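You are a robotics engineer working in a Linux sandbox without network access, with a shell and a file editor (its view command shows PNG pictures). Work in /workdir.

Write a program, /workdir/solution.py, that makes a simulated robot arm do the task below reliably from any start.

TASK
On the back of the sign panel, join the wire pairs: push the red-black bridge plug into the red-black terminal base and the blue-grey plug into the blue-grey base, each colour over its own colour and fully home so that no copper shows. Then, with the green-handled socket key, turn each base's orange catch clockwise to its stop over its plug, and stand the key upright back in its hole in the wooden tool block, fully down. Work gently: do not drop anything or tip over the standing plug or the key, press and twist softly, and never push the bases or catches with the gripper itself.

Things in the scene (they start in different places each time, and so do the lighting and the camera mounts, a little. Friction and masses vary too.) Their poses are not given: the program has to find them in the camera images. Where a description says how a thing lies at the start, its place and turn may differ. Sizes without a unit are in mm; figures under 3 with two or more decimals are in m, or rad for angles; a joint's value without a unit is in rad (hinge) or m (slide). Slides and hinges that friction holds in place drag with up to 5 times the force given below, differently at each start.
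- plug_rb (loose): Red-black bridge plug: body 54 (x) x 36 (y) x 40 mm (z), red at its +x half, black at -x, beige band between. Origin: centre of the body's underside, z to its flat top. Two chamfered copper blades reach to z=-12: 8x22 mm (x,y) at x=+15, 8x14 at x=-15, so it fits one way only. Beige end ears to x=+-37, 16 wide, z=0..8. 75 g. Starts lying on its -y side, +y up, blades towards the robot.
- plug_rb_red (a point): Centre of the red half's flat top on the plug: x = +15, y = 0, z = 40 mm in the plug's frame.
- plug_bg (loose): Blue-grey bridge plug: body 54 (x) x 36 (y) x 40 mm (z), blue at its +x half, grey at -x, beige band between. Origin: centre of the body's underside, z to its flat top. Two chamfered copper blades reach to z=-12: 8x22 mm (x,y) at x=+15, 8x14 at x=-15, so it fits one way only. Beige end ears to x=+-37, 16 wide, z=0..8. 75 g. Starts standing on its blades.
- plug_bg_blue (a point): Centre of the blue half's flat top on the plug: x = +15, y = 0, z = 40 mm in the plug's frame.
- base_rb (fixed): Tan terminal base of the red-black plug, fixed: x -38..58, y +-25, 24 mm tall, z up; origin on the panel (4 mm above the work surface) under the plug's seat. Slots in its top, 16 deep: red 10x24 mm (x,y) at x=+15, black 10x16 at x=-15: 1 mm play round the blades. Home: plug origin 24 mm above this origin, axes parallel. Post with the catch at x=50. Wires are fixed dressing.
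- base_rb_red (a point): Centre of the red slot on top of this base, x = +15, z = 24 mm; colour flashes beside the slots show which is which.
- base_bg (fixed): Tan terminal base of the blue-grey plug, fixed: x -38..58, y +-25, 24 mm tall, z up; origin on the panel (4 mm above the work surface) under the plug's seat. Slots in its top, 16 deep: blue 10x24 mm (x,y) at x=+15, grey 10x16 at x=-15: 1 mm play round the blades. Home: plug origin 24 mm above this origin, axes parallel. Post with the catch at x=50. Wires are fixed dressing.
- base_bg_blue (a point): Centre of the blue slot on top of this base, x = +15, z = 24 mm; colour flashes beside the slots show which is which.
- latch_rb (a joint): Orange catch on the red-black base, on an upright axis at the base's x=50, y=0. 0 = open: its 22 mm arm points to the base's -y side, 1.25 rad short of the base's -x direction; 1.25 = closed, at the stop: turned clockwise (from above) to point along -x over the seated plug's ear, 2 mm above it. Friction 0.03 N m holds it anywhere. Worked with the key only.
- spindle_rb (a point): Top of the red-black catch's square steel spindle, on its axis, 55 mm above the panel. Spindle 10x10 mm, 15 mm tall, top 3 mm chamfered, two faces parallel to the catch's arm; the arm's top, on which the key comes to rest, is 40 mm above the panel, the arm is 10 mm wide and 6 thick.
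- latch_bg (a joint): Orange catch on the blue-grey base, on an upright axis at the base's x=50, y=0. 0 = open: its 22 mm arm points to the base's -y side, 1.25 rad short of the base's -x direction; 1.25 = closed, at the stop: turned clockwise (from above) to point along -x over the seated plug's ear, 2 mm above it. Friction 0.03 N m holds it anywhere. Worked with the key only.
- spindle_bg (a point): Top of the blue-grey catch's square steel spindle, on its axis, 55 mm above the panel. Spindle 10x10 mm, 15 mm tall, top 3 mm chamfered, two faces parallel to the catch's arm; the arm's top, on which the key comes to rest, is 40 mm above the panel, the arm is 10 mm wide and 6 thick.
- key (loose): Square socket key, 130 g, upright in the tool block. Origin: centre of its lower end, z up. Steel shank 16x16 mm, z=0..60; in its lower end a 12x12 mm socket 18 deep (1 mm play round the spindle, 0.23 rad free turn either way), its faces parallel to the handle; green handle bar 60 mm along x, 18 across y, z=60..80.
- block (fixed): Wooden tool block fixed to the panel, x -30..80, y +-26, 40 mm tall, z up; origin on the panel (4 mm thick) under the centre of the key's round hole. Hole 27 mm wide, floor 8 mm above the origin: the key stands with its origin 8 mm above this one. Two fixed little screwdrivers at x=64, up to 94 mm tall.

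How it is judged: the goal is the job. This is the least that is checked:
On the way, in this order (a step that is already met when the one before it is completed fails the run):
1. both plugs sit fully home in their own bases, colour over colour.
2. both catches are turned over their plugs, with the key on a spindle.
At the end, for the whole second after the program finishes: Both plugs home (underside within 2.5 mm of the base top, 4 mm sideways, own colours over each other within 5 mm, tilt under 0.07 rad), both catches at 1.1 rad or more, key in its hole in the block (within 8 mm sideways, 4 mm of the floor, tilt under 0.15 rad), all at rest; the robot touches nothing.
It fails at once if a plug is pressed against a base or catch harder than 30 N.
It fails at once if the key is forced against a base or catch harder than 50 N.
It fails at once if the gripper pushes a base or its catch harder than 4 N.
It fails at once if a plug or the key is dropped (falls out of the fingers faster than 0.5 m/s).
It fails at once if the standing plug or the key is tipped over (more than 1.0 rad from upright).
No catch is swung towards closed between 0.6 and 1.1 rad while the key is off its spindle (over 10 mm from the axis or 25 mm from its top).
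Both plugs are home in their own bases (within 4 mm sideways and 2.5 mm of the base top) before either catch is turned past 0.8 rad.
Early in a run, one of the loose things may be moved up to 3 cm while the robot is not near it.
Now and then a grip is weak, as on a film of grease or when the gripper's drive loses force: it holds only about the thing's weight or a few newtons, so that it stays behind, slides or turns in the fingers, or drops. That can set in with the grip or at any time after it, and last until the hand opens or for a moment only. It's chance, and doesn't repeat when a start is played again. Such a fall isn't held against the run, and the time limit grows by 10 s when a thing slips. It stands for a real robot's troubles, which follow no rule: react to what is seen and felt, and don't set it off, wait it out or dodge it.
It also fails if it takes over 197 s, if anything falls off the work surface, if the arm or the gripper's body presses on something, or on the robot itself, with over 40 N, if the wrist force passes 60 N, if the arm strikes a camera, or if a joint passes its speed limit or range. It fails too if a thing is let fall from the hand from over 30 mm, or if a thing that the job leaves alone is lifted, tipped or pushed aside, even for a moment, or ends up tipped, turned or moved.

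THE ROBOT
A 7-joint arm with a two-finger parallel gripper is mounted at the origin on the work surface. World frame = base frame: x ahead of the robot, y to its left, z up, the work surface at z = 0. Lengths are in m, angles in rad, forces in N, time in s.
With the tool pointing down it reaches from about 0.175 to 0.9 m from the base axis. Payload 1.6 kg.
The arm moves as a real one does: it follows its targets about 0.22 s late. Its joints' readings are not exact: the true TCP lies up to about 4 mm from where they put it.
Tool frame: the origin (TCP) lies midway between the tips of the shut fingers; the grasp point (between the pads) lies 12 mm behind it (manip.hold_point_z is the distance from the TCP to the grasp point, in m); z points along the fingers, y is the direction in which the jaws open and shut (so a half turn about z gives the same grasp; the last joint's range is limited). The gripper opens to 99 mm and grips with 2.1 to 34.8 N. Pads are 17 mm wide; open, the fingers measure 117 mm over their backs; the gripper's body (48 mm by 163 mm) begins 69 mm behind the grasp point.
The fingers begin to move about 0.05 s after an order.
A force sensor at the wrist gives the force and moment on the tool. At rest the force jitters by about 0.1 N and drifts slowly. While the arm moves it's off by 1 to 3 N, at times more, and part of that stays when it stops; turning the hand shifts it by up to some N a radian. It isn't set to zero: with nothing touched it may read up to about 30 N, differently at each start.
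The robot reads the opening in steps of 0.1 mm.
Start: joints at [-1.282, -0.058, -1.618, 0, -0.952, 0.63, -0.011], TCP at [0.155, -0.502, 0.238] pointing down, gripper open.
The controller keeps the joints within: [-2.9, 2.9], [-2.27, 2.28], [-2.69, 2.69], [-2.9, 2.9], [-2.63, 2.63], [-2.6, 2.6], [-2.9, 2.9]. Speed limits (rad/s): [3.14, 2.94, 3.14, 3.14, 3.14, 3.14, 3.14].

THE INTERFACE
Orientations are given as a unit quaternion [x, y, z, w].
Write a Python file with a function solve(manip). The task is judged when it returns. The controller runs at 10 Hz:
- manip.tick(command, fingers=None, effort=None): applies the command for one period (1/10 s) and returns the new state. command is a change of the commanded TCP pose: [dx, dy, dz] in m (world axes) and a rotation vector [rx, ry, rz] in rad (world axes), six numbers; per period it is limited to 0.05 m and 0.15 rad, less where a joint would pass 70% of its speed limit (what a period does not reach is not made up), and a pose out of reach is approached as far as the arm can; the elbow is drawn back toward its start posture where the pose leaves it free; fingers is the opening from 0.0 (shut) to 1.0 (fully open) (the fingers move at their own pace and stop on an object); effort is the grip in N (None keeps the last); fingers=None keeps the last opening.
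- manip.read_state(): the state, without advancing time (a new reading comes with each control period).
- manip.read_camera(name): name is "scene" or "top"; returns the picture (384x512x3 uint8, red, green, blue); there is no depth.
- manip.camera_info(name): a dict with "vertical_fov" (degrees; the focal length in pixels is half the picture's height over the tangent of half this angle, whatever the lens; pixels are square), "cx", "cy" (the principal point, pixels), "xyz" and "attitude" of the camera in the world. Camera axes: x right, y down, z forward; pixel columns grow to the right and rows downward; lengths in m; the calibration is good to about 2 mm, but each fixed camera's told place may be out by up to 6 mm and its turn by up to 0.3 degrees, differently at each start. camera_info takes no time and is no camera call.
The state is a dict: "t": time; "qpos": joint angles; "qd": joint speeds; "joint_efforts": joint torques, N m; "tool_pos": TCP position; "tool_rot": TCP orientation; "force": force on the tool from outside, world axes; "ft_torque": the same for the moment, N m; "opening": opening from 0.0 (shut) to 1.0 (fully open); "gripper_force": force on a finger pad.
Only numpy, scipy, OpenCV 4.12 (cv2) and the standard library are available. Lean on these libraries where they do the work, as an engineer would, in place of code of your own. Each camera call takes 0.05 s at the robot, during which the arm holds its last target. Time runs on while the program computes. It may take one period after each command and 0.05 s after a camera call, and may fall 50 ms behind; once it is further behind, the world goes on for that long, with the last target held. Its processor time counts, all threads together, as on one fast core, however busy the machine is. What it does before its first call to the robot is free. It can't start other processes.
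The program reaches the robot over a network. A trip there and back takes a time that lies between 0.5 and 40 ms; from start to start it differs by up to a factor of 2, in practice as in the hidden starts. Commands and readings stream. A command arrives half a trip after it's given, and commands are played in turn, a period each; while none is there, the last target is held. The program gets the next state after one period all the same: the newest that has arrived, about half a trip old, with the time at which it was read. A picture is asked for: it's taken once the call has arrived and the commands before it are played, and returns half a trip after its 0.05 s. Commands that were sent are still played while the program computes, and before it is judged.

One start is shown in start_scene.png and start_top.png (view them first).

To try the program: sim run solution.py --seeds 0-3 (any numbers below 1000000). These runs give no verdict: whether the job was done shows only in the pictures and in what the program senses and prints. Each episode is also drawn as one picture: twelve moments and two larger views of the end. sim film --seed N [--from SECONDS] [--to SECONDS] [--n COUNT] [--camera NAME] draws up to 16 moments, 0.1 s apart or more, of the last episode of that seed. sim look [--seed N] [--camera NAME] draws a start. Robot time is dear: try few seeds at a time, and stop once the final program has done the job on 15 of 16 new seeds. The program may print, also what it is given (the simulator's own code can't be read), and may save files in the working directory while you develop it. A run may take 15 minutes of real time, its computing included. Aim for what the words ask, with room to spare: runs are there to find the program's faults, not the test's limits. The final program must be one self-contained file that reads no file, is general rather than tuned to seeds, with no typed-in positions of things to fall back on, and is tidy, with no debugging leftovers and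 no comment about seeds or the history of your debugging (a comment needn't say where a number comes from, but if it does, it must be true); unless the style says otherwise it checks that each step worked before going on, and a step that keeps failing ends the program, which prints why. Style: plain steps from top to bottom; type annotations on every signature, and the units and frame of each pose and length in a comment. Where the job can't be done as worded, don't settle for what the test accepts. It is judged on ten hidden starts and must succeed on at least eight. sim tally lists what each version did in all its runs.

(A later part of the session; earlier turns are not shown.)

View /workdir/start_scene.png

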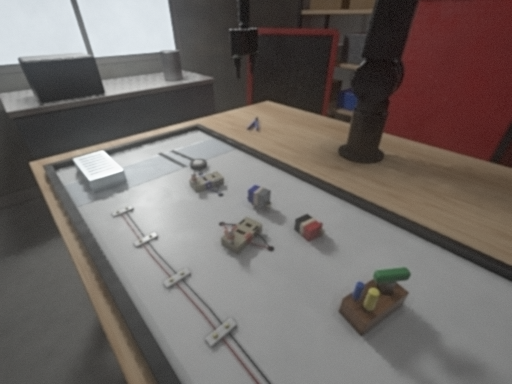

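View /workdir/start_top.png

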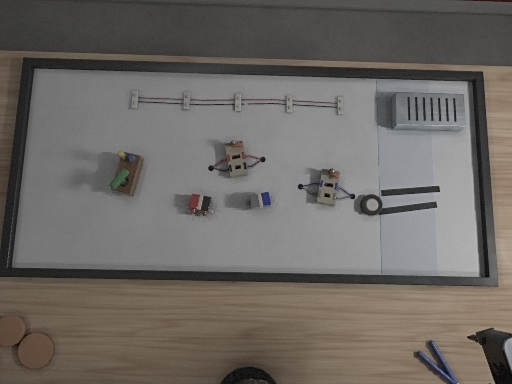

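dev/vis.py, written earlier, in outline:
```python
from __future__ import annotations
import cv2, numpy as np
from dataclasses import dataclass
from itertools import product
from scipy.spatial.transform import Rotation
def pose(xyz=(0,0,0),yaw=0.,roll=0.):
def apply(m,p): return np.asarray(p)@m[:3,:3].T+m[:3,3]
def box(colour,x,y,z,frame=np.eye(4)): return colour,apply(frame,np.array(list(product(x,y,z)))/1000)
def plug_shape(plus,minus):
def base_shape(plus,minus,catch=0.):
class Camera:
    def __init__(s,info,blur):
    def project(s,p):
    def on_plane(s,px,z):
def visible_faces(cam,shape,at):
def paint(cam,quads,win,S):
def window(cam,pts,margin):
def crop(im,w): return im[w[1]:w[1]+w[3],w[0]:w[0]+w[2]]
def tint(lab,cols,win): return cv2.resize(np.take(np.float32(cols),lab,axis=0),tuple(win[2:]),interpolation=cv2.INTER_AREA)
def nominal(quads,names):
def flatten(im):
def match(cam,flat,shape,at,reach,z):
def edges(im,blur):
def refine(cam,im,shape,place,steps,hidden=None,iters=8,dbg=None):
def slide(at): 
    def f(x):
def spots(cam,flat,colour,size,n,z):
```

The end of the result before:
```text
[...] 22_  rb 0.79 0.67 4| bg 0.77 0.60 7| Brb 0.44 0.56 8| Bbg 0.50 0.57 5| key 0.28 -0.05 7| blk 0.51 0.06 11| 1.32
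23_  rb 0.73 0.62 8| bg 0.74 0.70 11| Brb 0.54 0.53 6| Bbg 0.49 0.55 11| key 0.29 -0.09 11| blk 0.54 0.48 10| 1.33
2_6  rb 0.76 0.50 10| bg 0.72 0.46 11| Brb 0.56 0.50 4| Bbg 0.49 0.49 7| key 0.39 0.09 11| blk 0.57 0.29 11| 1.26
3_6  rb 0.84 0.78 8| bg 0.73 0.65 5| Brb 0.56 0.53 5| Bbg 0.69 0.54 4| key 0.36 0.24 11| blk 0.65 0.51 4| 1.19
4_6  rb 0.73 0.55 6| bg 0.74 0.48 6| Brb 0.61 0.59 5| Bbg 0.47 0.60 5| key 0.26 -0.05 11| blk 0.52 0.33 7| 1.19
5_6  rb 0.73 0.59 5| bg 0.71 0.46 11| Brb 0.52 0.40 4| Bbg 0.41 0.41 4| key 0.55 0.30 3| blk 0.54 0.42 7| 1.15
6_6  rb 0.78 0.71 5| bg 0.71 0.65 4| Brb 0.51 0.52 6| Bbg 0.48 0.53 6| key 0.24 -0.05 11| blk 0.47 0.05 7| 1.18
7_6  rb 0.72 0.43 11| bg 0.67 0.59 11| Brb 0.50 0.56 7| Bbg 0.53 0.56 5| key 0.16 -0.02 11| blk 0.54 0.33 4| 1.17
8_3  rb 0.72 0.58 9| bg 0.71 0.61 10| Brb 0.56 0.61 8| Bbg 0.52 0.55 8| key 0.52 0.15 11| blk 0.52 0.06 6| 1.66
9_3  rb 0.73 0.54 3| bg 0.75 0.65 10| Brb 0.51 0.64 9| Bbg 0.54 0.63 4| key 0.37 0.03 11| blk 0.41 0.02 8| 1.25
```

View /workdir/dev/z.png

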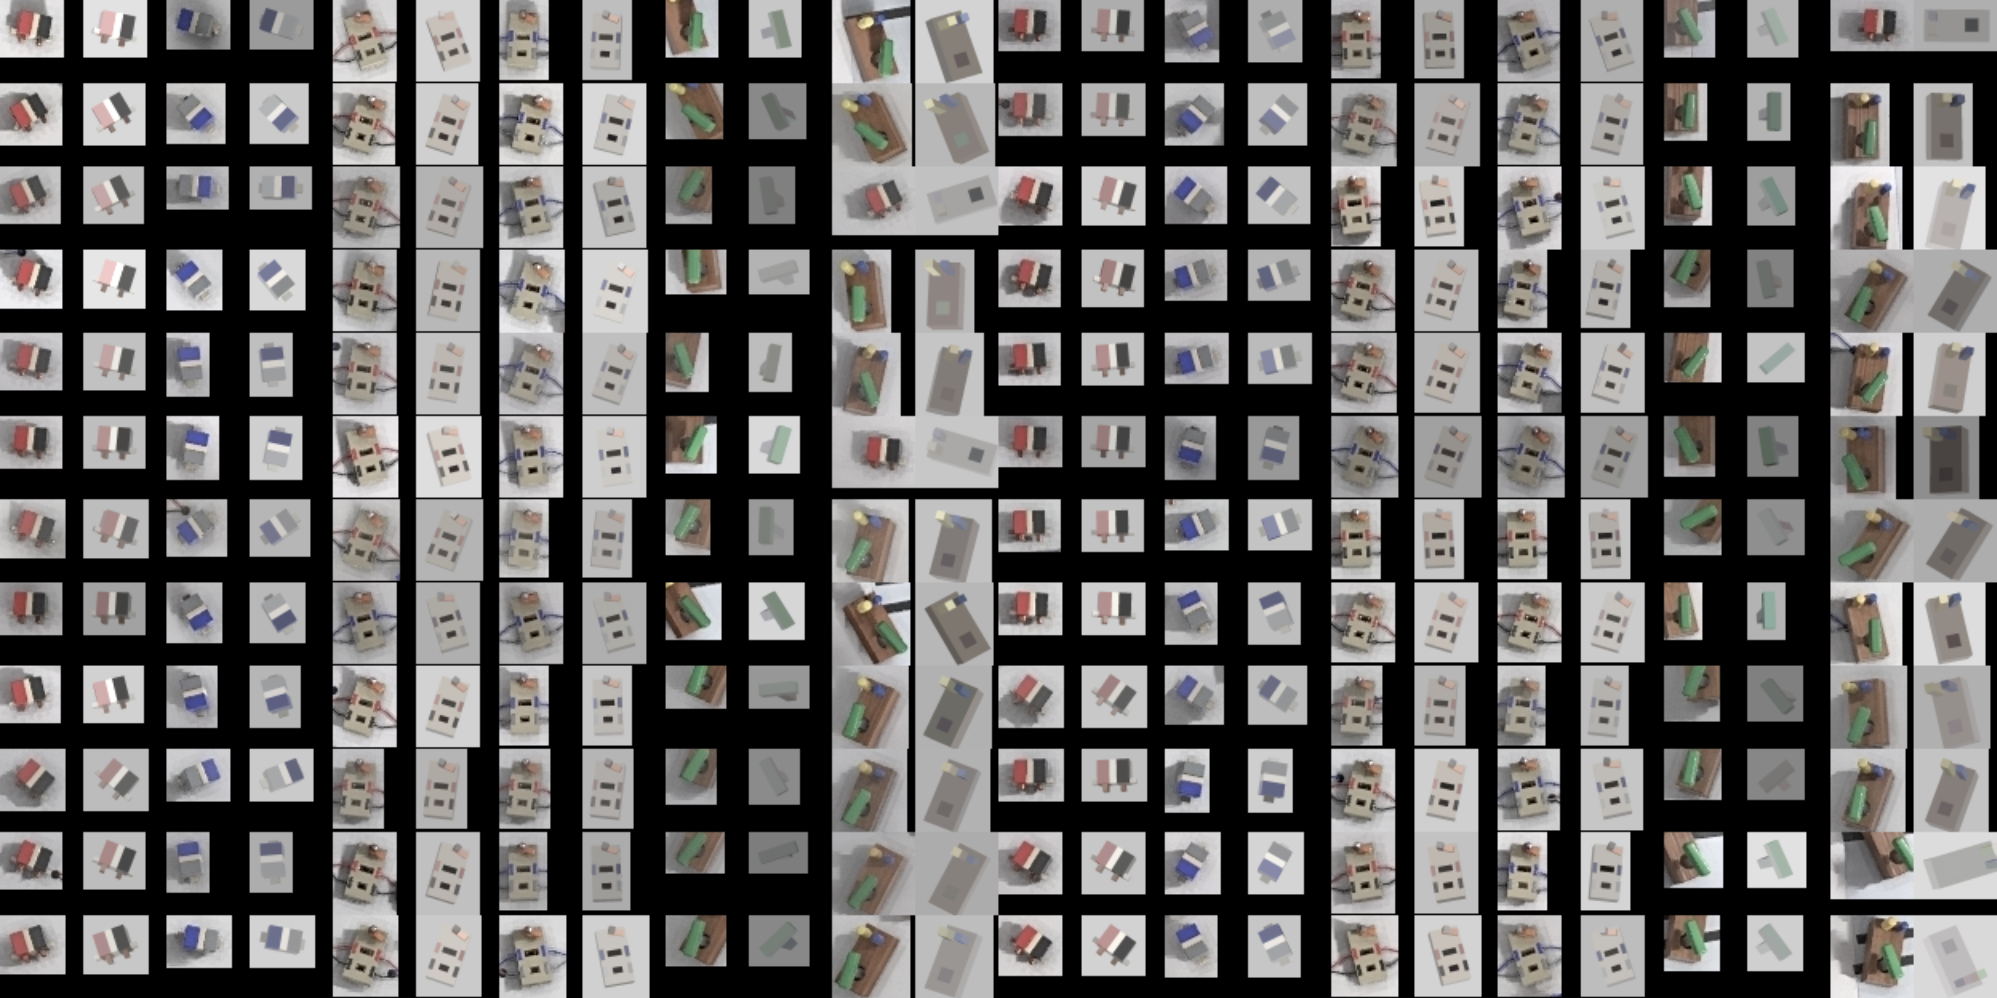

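```bash
cd /workdir; cat > dev/t2.py <<'E'
import sys;sys.path.insert(0,'dev')
from vis import *
import pickle,glob
fs=sorted(glob.glob('data/start*'));res=pickle.load(open('data/fits.pkl','rb'))
g=(np.arange(560)-280+.5)/4000
X,Y=np.meshgrid(g,-g)
out=[]
for nm,pl in(('rb',lambda:(X,X*0+.018,.015-Y)),('bg',lambda:(X,Y,X*0+.04)),('Brb',lambda:(X,Y,X*0+.024)),('Bbg',lambda:(X,Y,X*0+.04)),('blk',lambda:(X+.02,Y,X*0+.04)),('blk',lambda:(X+.02,Y,X*0+.09))):
    acc=[]
    for f,o in zip(fs,res):
        d=pickle.load(open(f,'rb'));cam=Camera(d['top'][0],0.3);im=flatten(np.float32(np.mean(d['top'][1][:2],0)))
        at=o[nm][0]
        if nm=='blk' and (np.linalg.norm(at[:2,3]-o['key'][0][:2,3])>.012 or at[0,0]<.7): continue
        p=np.float32(cam.project(apply(at,np.stack(pl(),-1))));acc.append(cv2.remap(im,p[...,0],p[...,1],cv2.INTER_CUBIC))
    a=np.mean(acc,0)
    for nm2,(x,y) in dict(a=(16,0),b=(0,0),c=(-16,0),d=(30,0),e=(15,21),f=(-15,21),g=(45,-13)).items(): print(nm,(x,y),a[280-4*y,280+4*x].round(2),end=' ')
    print(len(acc))
    a=np.clip(a*220,0,255).astype(np.uint8);a[::40,::4]=(0,255,0);a[::4,::40]=(0,255,0);a[280,::2]=a[::2,280]=(255,255,0);out.append(a)
cv2.imwrite('dev/z.png',np.vstack([np.hstack(out[:3]),np.hstack(out[3:])])[...,::-1])
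for o in res: print(*[f"{k} {v[0][0,3]:.3f} {v[0][1,3]:.3f} {np.arctan2(v[0][1,0],v[0][0,0]):.2f}|" for k,v in o.items()])
E
python3 dev/t2.py
```

View /workdir/dev/z.png

```text
rb (16, 0) [0.87 0.45 0.44] rb (0, 0) [1.1  1.   0.93] rb (-16, 0) [0.36 0.36 0.36] rb (30, 0) [0.67 0.56 0.56] rb (15, 21) [0.61 0.46 0.43] rb (-15, 21) [0.5  0.43 0.4 ] rb (45, -13) [0.78 0.78 0.78] 24
bg (16, 0) [0.42 0.45 0.81] bg (0, 0) [1.05 1.03 1.01] bg (-16, 0) [0.68 0.69 0.7 ] bg (30, 0) [0.62 0.62 0.72] bg (15, 21) [0.75 0.76 0.87] bg (-15, 21) [0.77 0.77 0.78] bg (45, -13) [0.9 0.9 0.9] 24
Brb (16, 0) [0.25 0.21 0.15] Brb (0, 0) [0.88 0.85 0.76] Brb (-16, 0) [0.18 0.14 0.09] Brb (30, 0) [0.78 0.75 0.67] Brb (15, 21) [0.67 0.49 0.47] Brb (-15, 21) [0.37 0.36 0.32] Brb (45, -13) [0.82 0.64 0.54] 24
Bbg (16, 0) [0.55 0.52 0.45] Bbg (0, 0) [0.9  0.87 0.78] Bbg (-16, 0) [0.31 0.27 0.2 ] Bbg (30, 0) [0.74 0.7  0.62] Bbg (15, 21) [0.48 0.45 0.55] Bbg (-15, 21) [0.68 0.68 0.64] Bbg (45, -13) [0.88 0.68 0.57] 24
blk (16, 0) [0.7  0.61 0.51] blk (0, 0) [0.62 0.62 0.51] blk (-16, 0) [0.45 0.49 0.41] blk (30, 0) [0.64 0.51 0.43] blk (15, 21) [0.75 0.65 0.56] blk (-15, 21) [0.59 0.58 0.49] blk (45, -13) [0.57 0.51 0.53] 11
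blk (16, 0) [0.67 0.55 0.46] blk (0, 0) [0.6  0.72 0.56] blk (-16, 0) [0.56 0.77 0.59] blk (30, 0) [0.61 0.5  0.44] blk (15, 21) [0.77 0.68 0.62] blk (-15, 21) [0.69 0.64 0.6 ] blk (45, -13) [0.48 0.52 0.67] 11
rb 0.443 -0.221 1.34| bg 0.449 0.190 1.25| Brb 0.645 -0.052 0.32| Bbg 0.606 0.101 -0.06| key 0.431 -0.387 0.15| blk 0.430 -0.385 0.26|
rb 0.421 -0.047 2.09| bg 0.467 0.195 -2.35| Brb 0.553 0.009 -0.33| Bbg 0.477 -0.153 -0.26| key 0.513 0.442 0.47| blk 0.501 0.432 0.45|
rb 0.494 -0.006 2.04| bg 0.452 0.156 -1.55| Brb 0.593 0.200 -0.26| Bbg 0.582 -0.224 0.25| key 0.562 0.315 0.21| blk 0.516 -0.012 1.90|
rb 0.419 -0.005 1.27| bg 0.531 -0.057 0.69| Brb 0.594 -0.184 -0.22| Bbg 0.500 0.082 -0.28| key 0.592 0.317 1.88| blk 0.603 0.328 0.02|
rb 0.435 -0.006 1.35| bg 0.419 -0.135 0.09| Brb 0.561 -0.058 -0.17| Bbg 0.646 0.058 -0.34| key 0.601 -0.238 2.92| blk 0.605 -0.228 -0.25|
rb 0.523 0.194 1.52| bg 0.412 -0.121 -0.18| Brb 0.561 -0.220 0.27| Bbg 0.533 0.059 0.16| key 0.469 -0.397 2.82| blk 0.534 0.175 1.31|
rb 0.396 -0.250 1.25| bg 0.461 0.116 2.20| Brb 0.517 0.210 -0.32| Bbg 0.525 -0.109 -0.10| key 0.590 0.403 0.04| blk 0.597 0.397 -0.17|
rb 0.551 0.187 1.52| bg 0.481 -0.041 -2.62| Brb 0.655 0.015 0.26| Bbg 0.655 0.015 0.26| key 0.451 -0.370 0.49| blk 0.449 -0.368 0.46|
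rb 0.512 -0.021 1.82| bg 0.532 0.206 -2.84| Brb 0.626 -0.071 -0.29| Bbg 0.664 0.056 0.06| key 0.549 0.382 1.69| blk 0.569 0.381 -0.38|
rb 0.452 0.111 0.91| bg 0.561 -0.192 -1.19| Brb 0.646 0.166 -0.09| Bbg 0.646 0.166 -0.09| key 0.416 0.266 0.53| blk 0.436 0.259 -0.34|
rb 0.542 -0.100 1.19| bg 0.550 0.150 0.09| Brb 0.511 -0.218 -0.29| Bbg 0.623 0.040 0.04| key 0.407 0.228 1.90| blk 0.413 0.235 -0.46|
rb 0.565 0.240 1.91| bg 0.443 -0.133 1.37| Brb 0.569 0.007 -0.33| Bbg 0.559 -0.115 0.16| key 0.453 0.341 2.36| blk 0.450 0.333 -0.31|
rb 0.450 0.048 1.51| bg 0.470 -0.247 -2.68| Brb 0.542 -0.144 0.03| Bbg 0.624 0.016 0.34| key 0.469 -0.344 0.39| blk 0.464 0.032 1.57|
rb 0.493 0.046 1.51| bg 0.537 -0.192 2.39| Brb 0.541 0.159 -0.28| Bbg 0.653 -0.119 -0.27| key 0.473 -0.296 -0.06| blk 0.474 -0.292 -0.05|
rb 0.447 -0.092 1.27| bg 0.399 0.139 0.87| Brb 0.642 -0.081 0.12| Bbg 0.604 0.041 0.24| key 0.577 -0.304 0.41| blk 0.584 -0.296 -0.27|
rb 0.500 -0.142 1.34| bg 0.523 0.155 1.94| Brb 0.604 0.036 -0.27| Bbg 0.651 -0.147 -0.19| key 0.467 0.311 0.26| blk 0.490 0.307 -0.49|
rb 0.480 -0.032 1.66| bg 0.448 0.114 1.82| Brb 0.611 0.161 -0.30| Bbg 0.637 -0.183 -0.29| key 0.539 -0.269 2.29| blk 0.534 -0.268 -0.18|
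rb 0.425 0.039 1.49| bg 0.469 -0.141 2.86| Brb 0.625 0.211 -0.34| Bbg 0.625 0.211 -0.34| key 0.464 0.410 0.19| blk 0.467 0.408 0.05|
rb 0.480 0.029 1.62| bg 0.435 -0.032 1.94| Brb 0.635 -0.088 0.07| Bbg 0.635 -0.088 0.07| key 0.415 0.433 0.58| blk 0.430 0.420 -0.50|
rb 0.450 -0.135 1.53| bg 0.554 0.239 0.41| Brb 0.611 0.049 -0.28| Bbg 0.611 0.049 -0.28| key 0.562 -0.235 0.01| blk 0.559 -0.232 0.20|
rb 0.563 -0.115 0.96| bg 0.516 -0.031 0.99| Brb 0.638 0.072 -0.07| Bbg 0.656 -0.030 -0.10| key 0.427 0.353 0.72| blk 0.456 0.345 0.28|
rb 0.446 0.172 1.65| bg 0.402 -0.193 3.00| Brb 0.635 -0.074 -0.19| Bbg 0.652 0.038 0.24| key 0.583 0.230 2.32| blk 0.597 0.234 -0.28|
rb 0.496 0.176 1.07| bg 0.539 -0.036 2.65| Brb 0.625 0.194 0.21| Bbg 0.631 -0.224 -0.08| key 0.470 -0.441 0.39| blk 0.449 -0.393 -1.26|
rb 0.499 0.002 0.91| bg 0.476 0.135 0.42| Brb 0.583 -0.181 0.21| Bbg 0.572 0.184 0.29| key 0.507 -0.389 0.56| blk 0.548 -0.367 -2.80|
```

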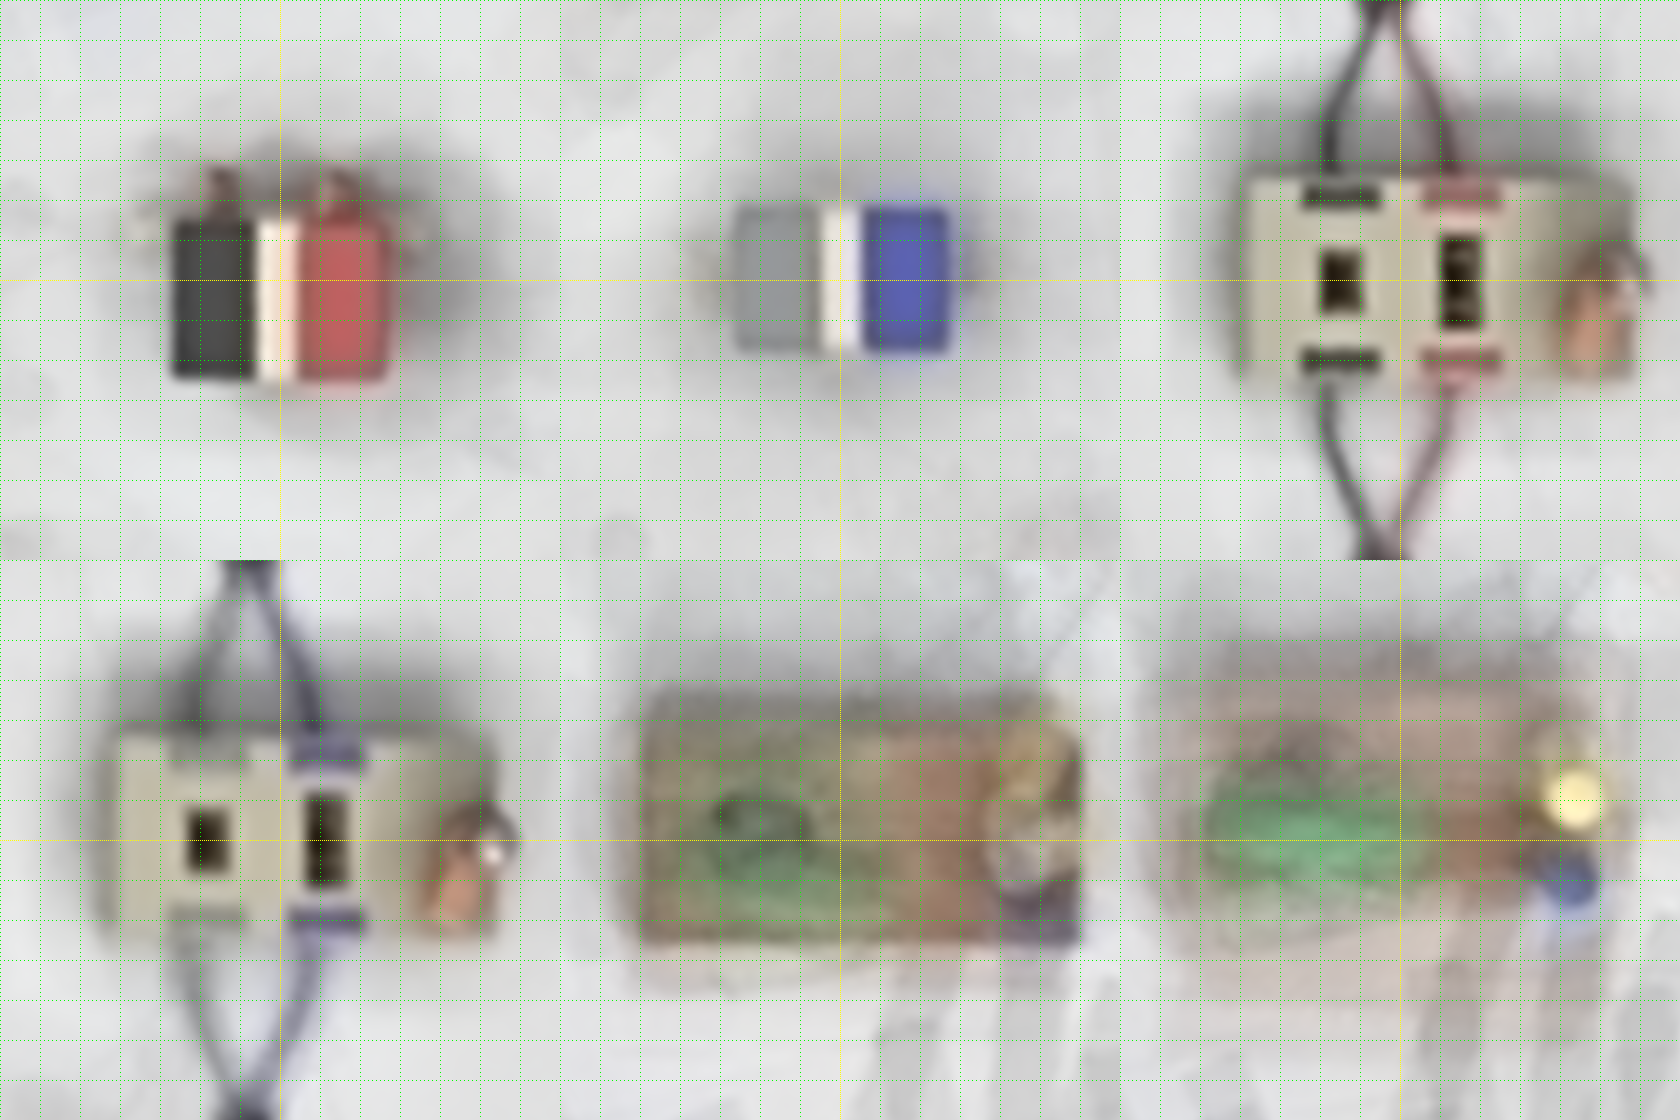

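```bash
cd /workdir; cat > dev/probe3.py <<'E'
import numpy as np, cv2, pickle, time, os
from scipy.spatial.transform import Rotation as R
def solve(manip):
    log=[];shots=[];touch=[]
    s=manip.read_state(); m=R.from_quat(s['tool_rot']).as_matrix(); H=np.r_[s['tool_pos'],np.arctan2(-m[0,1],m[1,1]),0]
    rot=lambda h:R.from_euler('ZY',[h[3],np.pi-h[4]])
    def tick(h,f=None):
        nonlocal H,s
        s=manip.tick(np.r_[h[:3]-H[:3],(rot(h)*rot(H).inv()).as_rotvec()],f); H=h.copy(); log.append(dict(s,H=H))
    def go(*h,f=None,w=6):
        h=np.array(h);h0=H.copy();d=h-h0
        n=int(max(np.linalg.norm(d[:3])/.4,np.linalg.norm(d[3:])/1.2)*16)+4
        for k in (1-np.cos(np.linspace(0,np.pi,n+1)[1:]))/2: tick(h0+d*k,f)
        for k in range(w): tick(h)
        print(round(s['t'],1),h,'err',np.round((s['tool_pos']-H[:3])*1e3,2),np.round((R.from_quat(s['tool_rot'])*rot(H).inv()).as_rotvec(),4),'q',np.round(s['qpos'],2),'F',np.round(s['force'],1))
    def shot(): shots.append((dict(s),{c:manip.read_camera(c) for c in('top','scene')}))
    def feel(x,y,yaw=0,lean=0):
        go(x,y,.12,yaw,lean);go(x,y,.03,yaw,lean);shot();go(x,y,.012,yaw,lean)
        f0=s['force'].copy()
        for i in range(40):
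            tick(H-[0,0,.0004,0,0])
            if s['force'][2]-f0[2]>1.5: break
        touch.append(dict(s));print('touch',s['tool_pos'],s['force']-f0);go(x,y,.12,yaw,lean,w=0)
    shot()
    go(.6,-.3,.13,-.45,.9,f=.4);shot()
    go(.68,-.15,.12,-.2,.9);shot()
    go(.68,.15,.12,.2,.9);shot()
    go(.6,.35,.13,.5,.9);shot()
    go(.6,.1,.12,0,.6);shot()
    go(.6,.1,.12,0,0);shot()
    go(.6,.1,.12,1.5,0);shot()
    go(.6,-.15,.12,-1.5,0);shot()
    go(.65,.25,.12,0,-.7);shot()
    go(.65,0,.12,1.3,.7);shot()
    go(.65,0,.12,-1.3,.7);shot()
    go(.75,.27,.2,.7,0);shot()
    go(.75,.27,.2,-.9,0);shot()
    feel(.73,.2,.7);feel(.73,-.2,.7);feel(.35,-.1,.7);feel(.35,.3,.7)
    pickle.dump((log,shots,touch,{c:manip.camera_info(c) for c in('top','scene')}),open(f'data/p3_{int(time.time()*1000)%100000}.pkl','wb'))
E
python3 - <<'E'
import sys;sys.path.insert(0,'dev')
from vis import *
import pickle
d=pickle.load(open('data/start1_41961.pkl','rb'));c=Camera(d['top'][0],0)
for p in((256,275),(256,75),(30,180),(485,180),(237,103),(397,124),(470,124),(400,190),(440,205)):print(p,c.on_plane(p,.004).round(3))
E
sim run dev/probe3.py --seeds 0-1
```

```text
(256, 275) [ 0.339 -0.003  0.004]
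(256, 75) [ 0.913 -0.006  0.004]
(30, 180) [0.604 0.627 0.004]
(485, 180) [ 0.595 -0.645  0.004]
(237, 103) [0.827 0.049 0.004]
(397, 124) [ 0.761 -0.409  0.004]
(470, 124) [ 0.759 -0.618  0.004]
(400, 190) [ 0.568 -0.405  0.004]
(440, 205) [ 0.525 -0.513  0.004]
seed 0: stopped at 57.48 s: the force at the wrist passed 60 N (57.48 s)
  peaks (forces smoothed over 0.04 s; joint_speed as a share of its limit): {'wrist_N': 62.63, 'joint_speed': 0.7}
  printed:
    3.1 [ 0.6  -0.3   0.13 -0.45  0.9 ] err [0.08 0.37 0.34] [-0.0004 -0.0003  0.0008] q [-0.52 -0.17 -2.22  0.27 -0.41 -0.21 -0.3 ] F [  6.8  14.  -24.3]
    4.9 [ 0.68 -0.15  0.12 -0.2   0.9 ] err [-0.13 -0.67  0.35] [-0.0002 -0.0004 -0.0008] q [-0.28 -0.08 -2.17  0.37 -0.36 -0.19 -0.41] F [  6.7  13.6 -24. ]
    7.1 [0.68 0.15 0.12 0.2  0.9 ] err [ 0.16 -0.66  0.29] [ 0.0001 -0.0003 -0.0009] q [ 0.23 -0.07 -2.15 -0.14 -0.41 -0.25  0.15] F [  6.3  13.7 -23.9]
    9.1 [0.6  0.35 0.13 0.5  0.9 ] err [ 0.24 -0.64  0.04] [-0.      0.     -0.0008] q [ 0.55 -0.1  -2.17 -0.24 -0.39 -0.21  0.27] F [  6.2  13.2 -23.9]
    11.2 [0.6  0.1  0.12 0.   0.6 ] err [-0.13  0.32 -0.02] [-0.0001  0.      0.0008] q [ 0.25 -0.21 -2.13 -0.24 -0.61  0.04  0.4 ] F [  6.5  14.1 -24. ]
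    13.2 [0.6  0.1  0.12 0.   0.  ] err [-0.02 -0.02  0.7 ] [ 0.0002 -0.0015  0.0002] q [ 0.16  0.22 -1.56 -0.   -0.79  0.56  0.16] F [  6.4  13.9 -23.4]
    16.3 [0.6  0.1  0.12 1.5  0.  ] err [ 0.   -0.11  0.03] [ 0.      0.     -0.0002] q [ 0.16  0.23 -1.56  0.   -0.8   0.56 -1.34] F [  6.5  12.9 -23.4]
    21.5 [ 0.6  -0.15  0.12 -1.5   0.  ] err [ 0.   -0.05  0.05] [-0.     -0.      0.0002] q [-0.25  0.25 -1.53  0.   -0.79  0.57  1.25] F [  7.3  14.3 -23.3]
    24.8 [ 0.65  0.25  0.12  0.   -0.7 ] err [ 0.2  -0.42  0.58] [ 0.0003 -0.0007 -0.0007] q [ 0.26  1.06 -0.55  0.21 -0.72  1.49  0.33] F [  6.3  14.1 -23.2]
    28.5 [0.65 0.   0.12 1.3  0.7 ] err [-0.15  0.25  0.39] [-0.0004 -0.0002  0.0007] q [-0.41  0.35 -1.58  0.71 -0.78  0.61 -1.91] F [  6.5  13.2 -23.9]
    33.0 [ 0.65  0.    0.12 -1.3   0.7 ] err [-6.31 -0.67 -8.14] [0.0284 0.0126 0.2403] q [ 0.37  0.23 -1.75 -0.73 -0.76  0.41  1.74] F [  6.9  13.8 -23.7]
    37.0 [0.75 0.27 0.2  0.7  0.  ] err [-6.04 -0.72 -7.55] [0.0962 0.1197 0.1865] q [ 0.28  0.75 -0.77  0.12 -0.69  1.03 -0.59] F [  6.6  13.4 -23.2]
    40.2 [ 0.75  0.27  0.2  -0.9   0.  ] err [-6.45 -0.7  -8.54] [ 0.118  -0.0989  0.187 ] q [ 0.29  0.54 -1.07  0.1  -0.66  0.76  1.  ] F [  6.8  14.2 -23.4]
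    43.5 [0.73 0.2  0.12 0.7  0.  ] err [-6.17 -0.54 -8.02] [0.0959 0.1207 0.1866] q [ 0.21  0.68 -1.01  0.11 -0.7   0.86 -0.69] F [  6.5  13.4 -23.1]
    44.8 [0.73 0.2  0.03 0.7  0.  ] err [-5.73 -0.63 -7.32] [0.0959 0.1194 0.1868] q [ 0.21  0.76 -1.07  0.11 -0.65  0.77 -0.7 ] F [  6.1  13.5 -23.4]
    45.9 [0.73  0.2   0.012 0.7   0.   ] err [-6.27 -0.61 -1.67] [0.0957 0.1227 0.1868] q [ 0.21  0.77 -1.07  0.11 -0.65  0.76 -0.7 ] F [-2.3  9.2  6.6]
    touch [0.72373361 0.19939379 0.01030717] [-0.59016717 -0.56921461  1.91104963]
    47.0 [0.73 0.2  0.12 0.7  0.  ] err [ -4.92   0.28 -30.21] [0.0967 0.1169 0.1877] q [ 0.21  0.7  -1.02  0.11 -0.7   0.83 -0.69] F [  5.8  12.7 -23.1]
    49.6 [ 0.73 -0.2   0.12  0.7   0.  ] err [-6.15 -0.09 -8.1 ] [0.0958 0.1207 0.1874] q [-0.3   0.72 -0.95  0.04 -0.7   0.91 -1.19] F [  6.4  13.4 -23.4]
    50.9 [ 0.73 -0.2   0.03  0.7   0.  ] err [-5.82 -0.93 -7.33] [0.0951 0.1196 0.1868] q [-0.3   0.79 -1.02  0.04 -0.65  0.83 -1.19] F [  6.1  13.3 -23.4]
    52.1 [ 0.73  -0.2    0.012  0.7    0.   ] err [-6.32 -0.83 -1.66] [0.0962 0.1225 0.1867] q [-0.3   0.81 -1.02  0.04 -0.65  0.82 -1.19] F [-2.1 15.1  5.8]
    touch [ 0.72368461 -0.20083583  0.01031349] [-0.5358659  -0.01575077  1.80757492]
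    53.2 [ 0.73 -0.2   0.12  0.7   0.  ] err [ -4.81  -0.99 -30.25] [0.0943 0.1171 0.1871] q [-0.3   0.74 -0.97  0.04 -0.69  0.89 -1.19] F [  6.6  13.4 -21.9]
    55.7 [ 0.35 -0.1   0.12  0.7   0.  ] err [-6.11 -0.58 -8.68] [0.0964 0.1218 0.1868] q [-0.34 -0.28 -2.05  0.04 -1.04  0.48 -1.23] F [  6.5  13.  -23.4]
    57.0 [ 0.35 -0.1   0.03  0.7   0.  ] err [-6.88 -0.64 -5.85] [0.0968 0.1235 0.1871] q [-0.34 -0.16 -2.14  0.04 -0.93  0.38 -1.24] F [ 3.1 13.5 -8.8]
seed 1: stopped at 57.47 s: the force at the wrist passed 60 N (57.47 s)
  peaks (forces smoothed over 0.04 s; joint_speed as a share of its limit): {'wrist_N': 62.62, 'joint_speed': 0.7}
  printed:
    3.1 [ 0.6  -0.3   0.13 -0.45  0.9 ] err [0.08 0.37 0.35] [-0.0004 -0.0003  0.0007] q [-0.52 -0.17 -2.22  0.27 -0.41 -0.21 -0.3 ] F [  1.5 -12.6  -5.5]
    4.9 [ 0.68 -0.15  0.12 -0.2   0.9 ] err [-0.13 -0.67  0.35] [-0.0002 -0.0004 -0.0008] q [-0.28 -0.08 -2.17  0.37 -0.36 -0.19 -0.41] F [  2.  -12.5  -5.6]
    7.1 [0.68 0.15 0.12 0.2  0.9 ] err [ 0.16 -0.66  0.29] [ 0.0001 -0.0003 -0.0009] q [ 0.23 -0.07 -2.15 -0.14 -0.41 -0.25  0.15] F [  1.9 -12.4  -5.5]
    9.1 [0.6  0.35 0.13 0.5  0.9 ] err [ 0.24 -0.65  0.04] [-0.      0.     -0.0008] q [ 0.55 -0.1  -2.17 -0.24 -0.39 -0.21  0.27] F [  1.7 -12.8  -5.8]
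    11.2 [0.6  0.1  0.12 0.   0.6 ] err [-0.13  0.31 -0.02] [-0.0001 -0.      0.0008] q [ 0.25 -0.21 -2.13 -0.24 -0.61  0.04  0.4 ] F [  2.1 -12.4  -5.9]
    13.2 [0.6  0.1  0.12 0.   0.  ] err [-0.02 -0.02  0.71] [ 0.0002 -0.0015  0.0002] q [ 0.16  0.22 -1.56 -0.   -0.79  0.56  0.16] F [  2.4 -12.4  -5.9]
    16.3 [0.6  0.1  0.12 1.5  0.  ] err [ 0.   -0.11  0.04] [-0.      0.     -0.0002] q [ 0.16  0.23 -1.56  0.   -0.8   0.56 -1.34] F [  1.8 -12.3  -5.9]
    21.5 [ 0.6  -0.15  0.12 -1.5   0.  ] err [ 0.   -0.05  0.05] [ 0.     -0.      0.0002] q [-0.25  0.25 -1.53  0.   -0.79  0.57  1.25] F [  2.3 -12.9  -5.9]
    24.8 [ 0.65  0.25  0.12  0.   -0.7 ] err [ 0.19 -0.42  0.58] [ 0.0003 -0.0007 -0.0007] q [ 0.26  1.06 -0.55  0.21 -0.72  1.49  0.33] F [  2.6 -12.5  -6.5]
    28.5 [0.65 0.   0.12 1.3  0.7 ] err [-0.15  0.24  0.39] [-0.0004 -0.0002  0.0007] q [-0.41  0.35 -1.58  0.71 -0.78  0.61 -1.91] F [  2.2 -12.7  -5.7]
    33.0 [ 0.65  0.    0.12 -1.3   0.7 ] err [-6.31 -0.67 -8.14] [0.0284 0.0126 0.2403] q [ 0.37  0.23 -1.75 -0.73 -0.76  0.41  1.74] F [  1.9 -13.   -5.5]
    37.0 [0.75 0.27 0.2  0.7  0.  ] err [-6.04 -0.72 -7.55] [0.0962 0.1197 0.1865] q [ 0.28  0.75 -0.77  0.12 -0.69  1.03 -0.59] F [  2.1 -12.3  -5.6]
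    40.2 [ 0.75  0.27  0.2  -0.9   0.  ] err [-6.45 -0.7  -8.54] [ 0.118  -0.0989  0.187 ] q [ 0.29  0.54 -1.07  0.1  -0.66  0.76  1.  ] F [  2.4 -12.8  -5.8]
    43.5 [0.73 0.2  0.12 0.7  0.  ] err [-6.17 -0.54 -8.02] [0.0959 0.1207 0.1866] q [ 0.21  0.68 -1.01  0.11 -0.7   0.86 -0.69] F [  2.  -12.2  -5.8]
    44.8 [0.73 0.2  0.03 0.7  0.  ] err [-5.73 -0.63 -7.32] [0.0959 0.1194 0.1868] q [ 0.21  0.76 -1.07  0.11 -0.65  0.77 -0.7 ] F [  2.2 -12.4  -6.1]
    45.9 [0.73  0.2   0.012 0.7   0.   ] err [-6.27 -0.61 -1.67] [0.0957 0.1227 0.1868] q [ 0.21  0.77 -1.07  0.11 -0.65  0.76 -0.7 ] F [ -6.4 -16.5  24.2]
    touch [0.72373255 0.19939086 0.01030513] [-0.5013422  -0.38224143  1.86034786]
    47.0 [0.73 0.2  0.12 0.7  0.  ] err [ -4.91   0.28 -30.21] [0.0967 0.1169 0.1877] q [ 0.21  0.7  -1.02  0.11 -0.7   0.83 -0.69] F [  1.  -11.7  -5. ]
    49.6 [ 0.73 -0.2   0.12  0.7   0.  ] err [-6.15 -0.09 -8.1 ] [0.0958 0.1207 0.1874] q [-0.3   0.72 -0.95  0.04 -0.7   0.91 -1.19] F [  1.9 -12.4  -5.9]
    50.9 [ 0.73 -0.2   0.03  0.7   0.  ] err [-5.82 -0.93 -7.33] [0.0951 0.1196 0.1867] q [-0.3   0.79 -1.02  0.04 -0.65  0.83 -1.19] F [  2.5 -12.3  -5.4]
    52.1 [ 0.73  -0.2    0.012  0.7    0.   ] err [-6.32 -0.84 -1.66] [0.0962 0.1225 0.1867] q [-0.3   0.81 -1.02  0.04 -0.65  0.82 -1.19] F [ -6.5 -10.8  23.1]
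    touch [ 0.72368659 -0.2008397   0.0103154 ] [-0.38355223  0.3072237   2.06313963]
    53.2 [ 0.73 -0.2   0.12  0.7   0.  ] err [ -4.8   -0.99 -30.25] [0.0943 0.1171 0.1871] q [-0.3   0.74 -0.97  0.04 -0.69  0.89 -1.19] F [  2.8 -12.5  -5. ]
    55.7 [ 0.35 -0.1   0.12  0.7   0.  ] err [-6.11 -0.58 -8.68] [0.0964 0.1218 0.1868] q [-0.34 -0.28 -2.05  0.04 -1.04  0.48 -1.23] F [  2.1 -12.4  -5.6]
    57.0 [ 0.35 -0.1   0.03  0.7   0.  ] err [-6.87 -0.65 -5.85] [0.0968 0.1235 0.1871] q [-0.34 -0.16 -2.14  0.04 -0.93  0.38 -1.24] F [ -0.9 -11.9   8.7]
seed 0 drawn, picture: /workdir/pics/film_27_0.png
seed 1 drawn, picture: /workdir/pics/film_27_1.png
2 run
```

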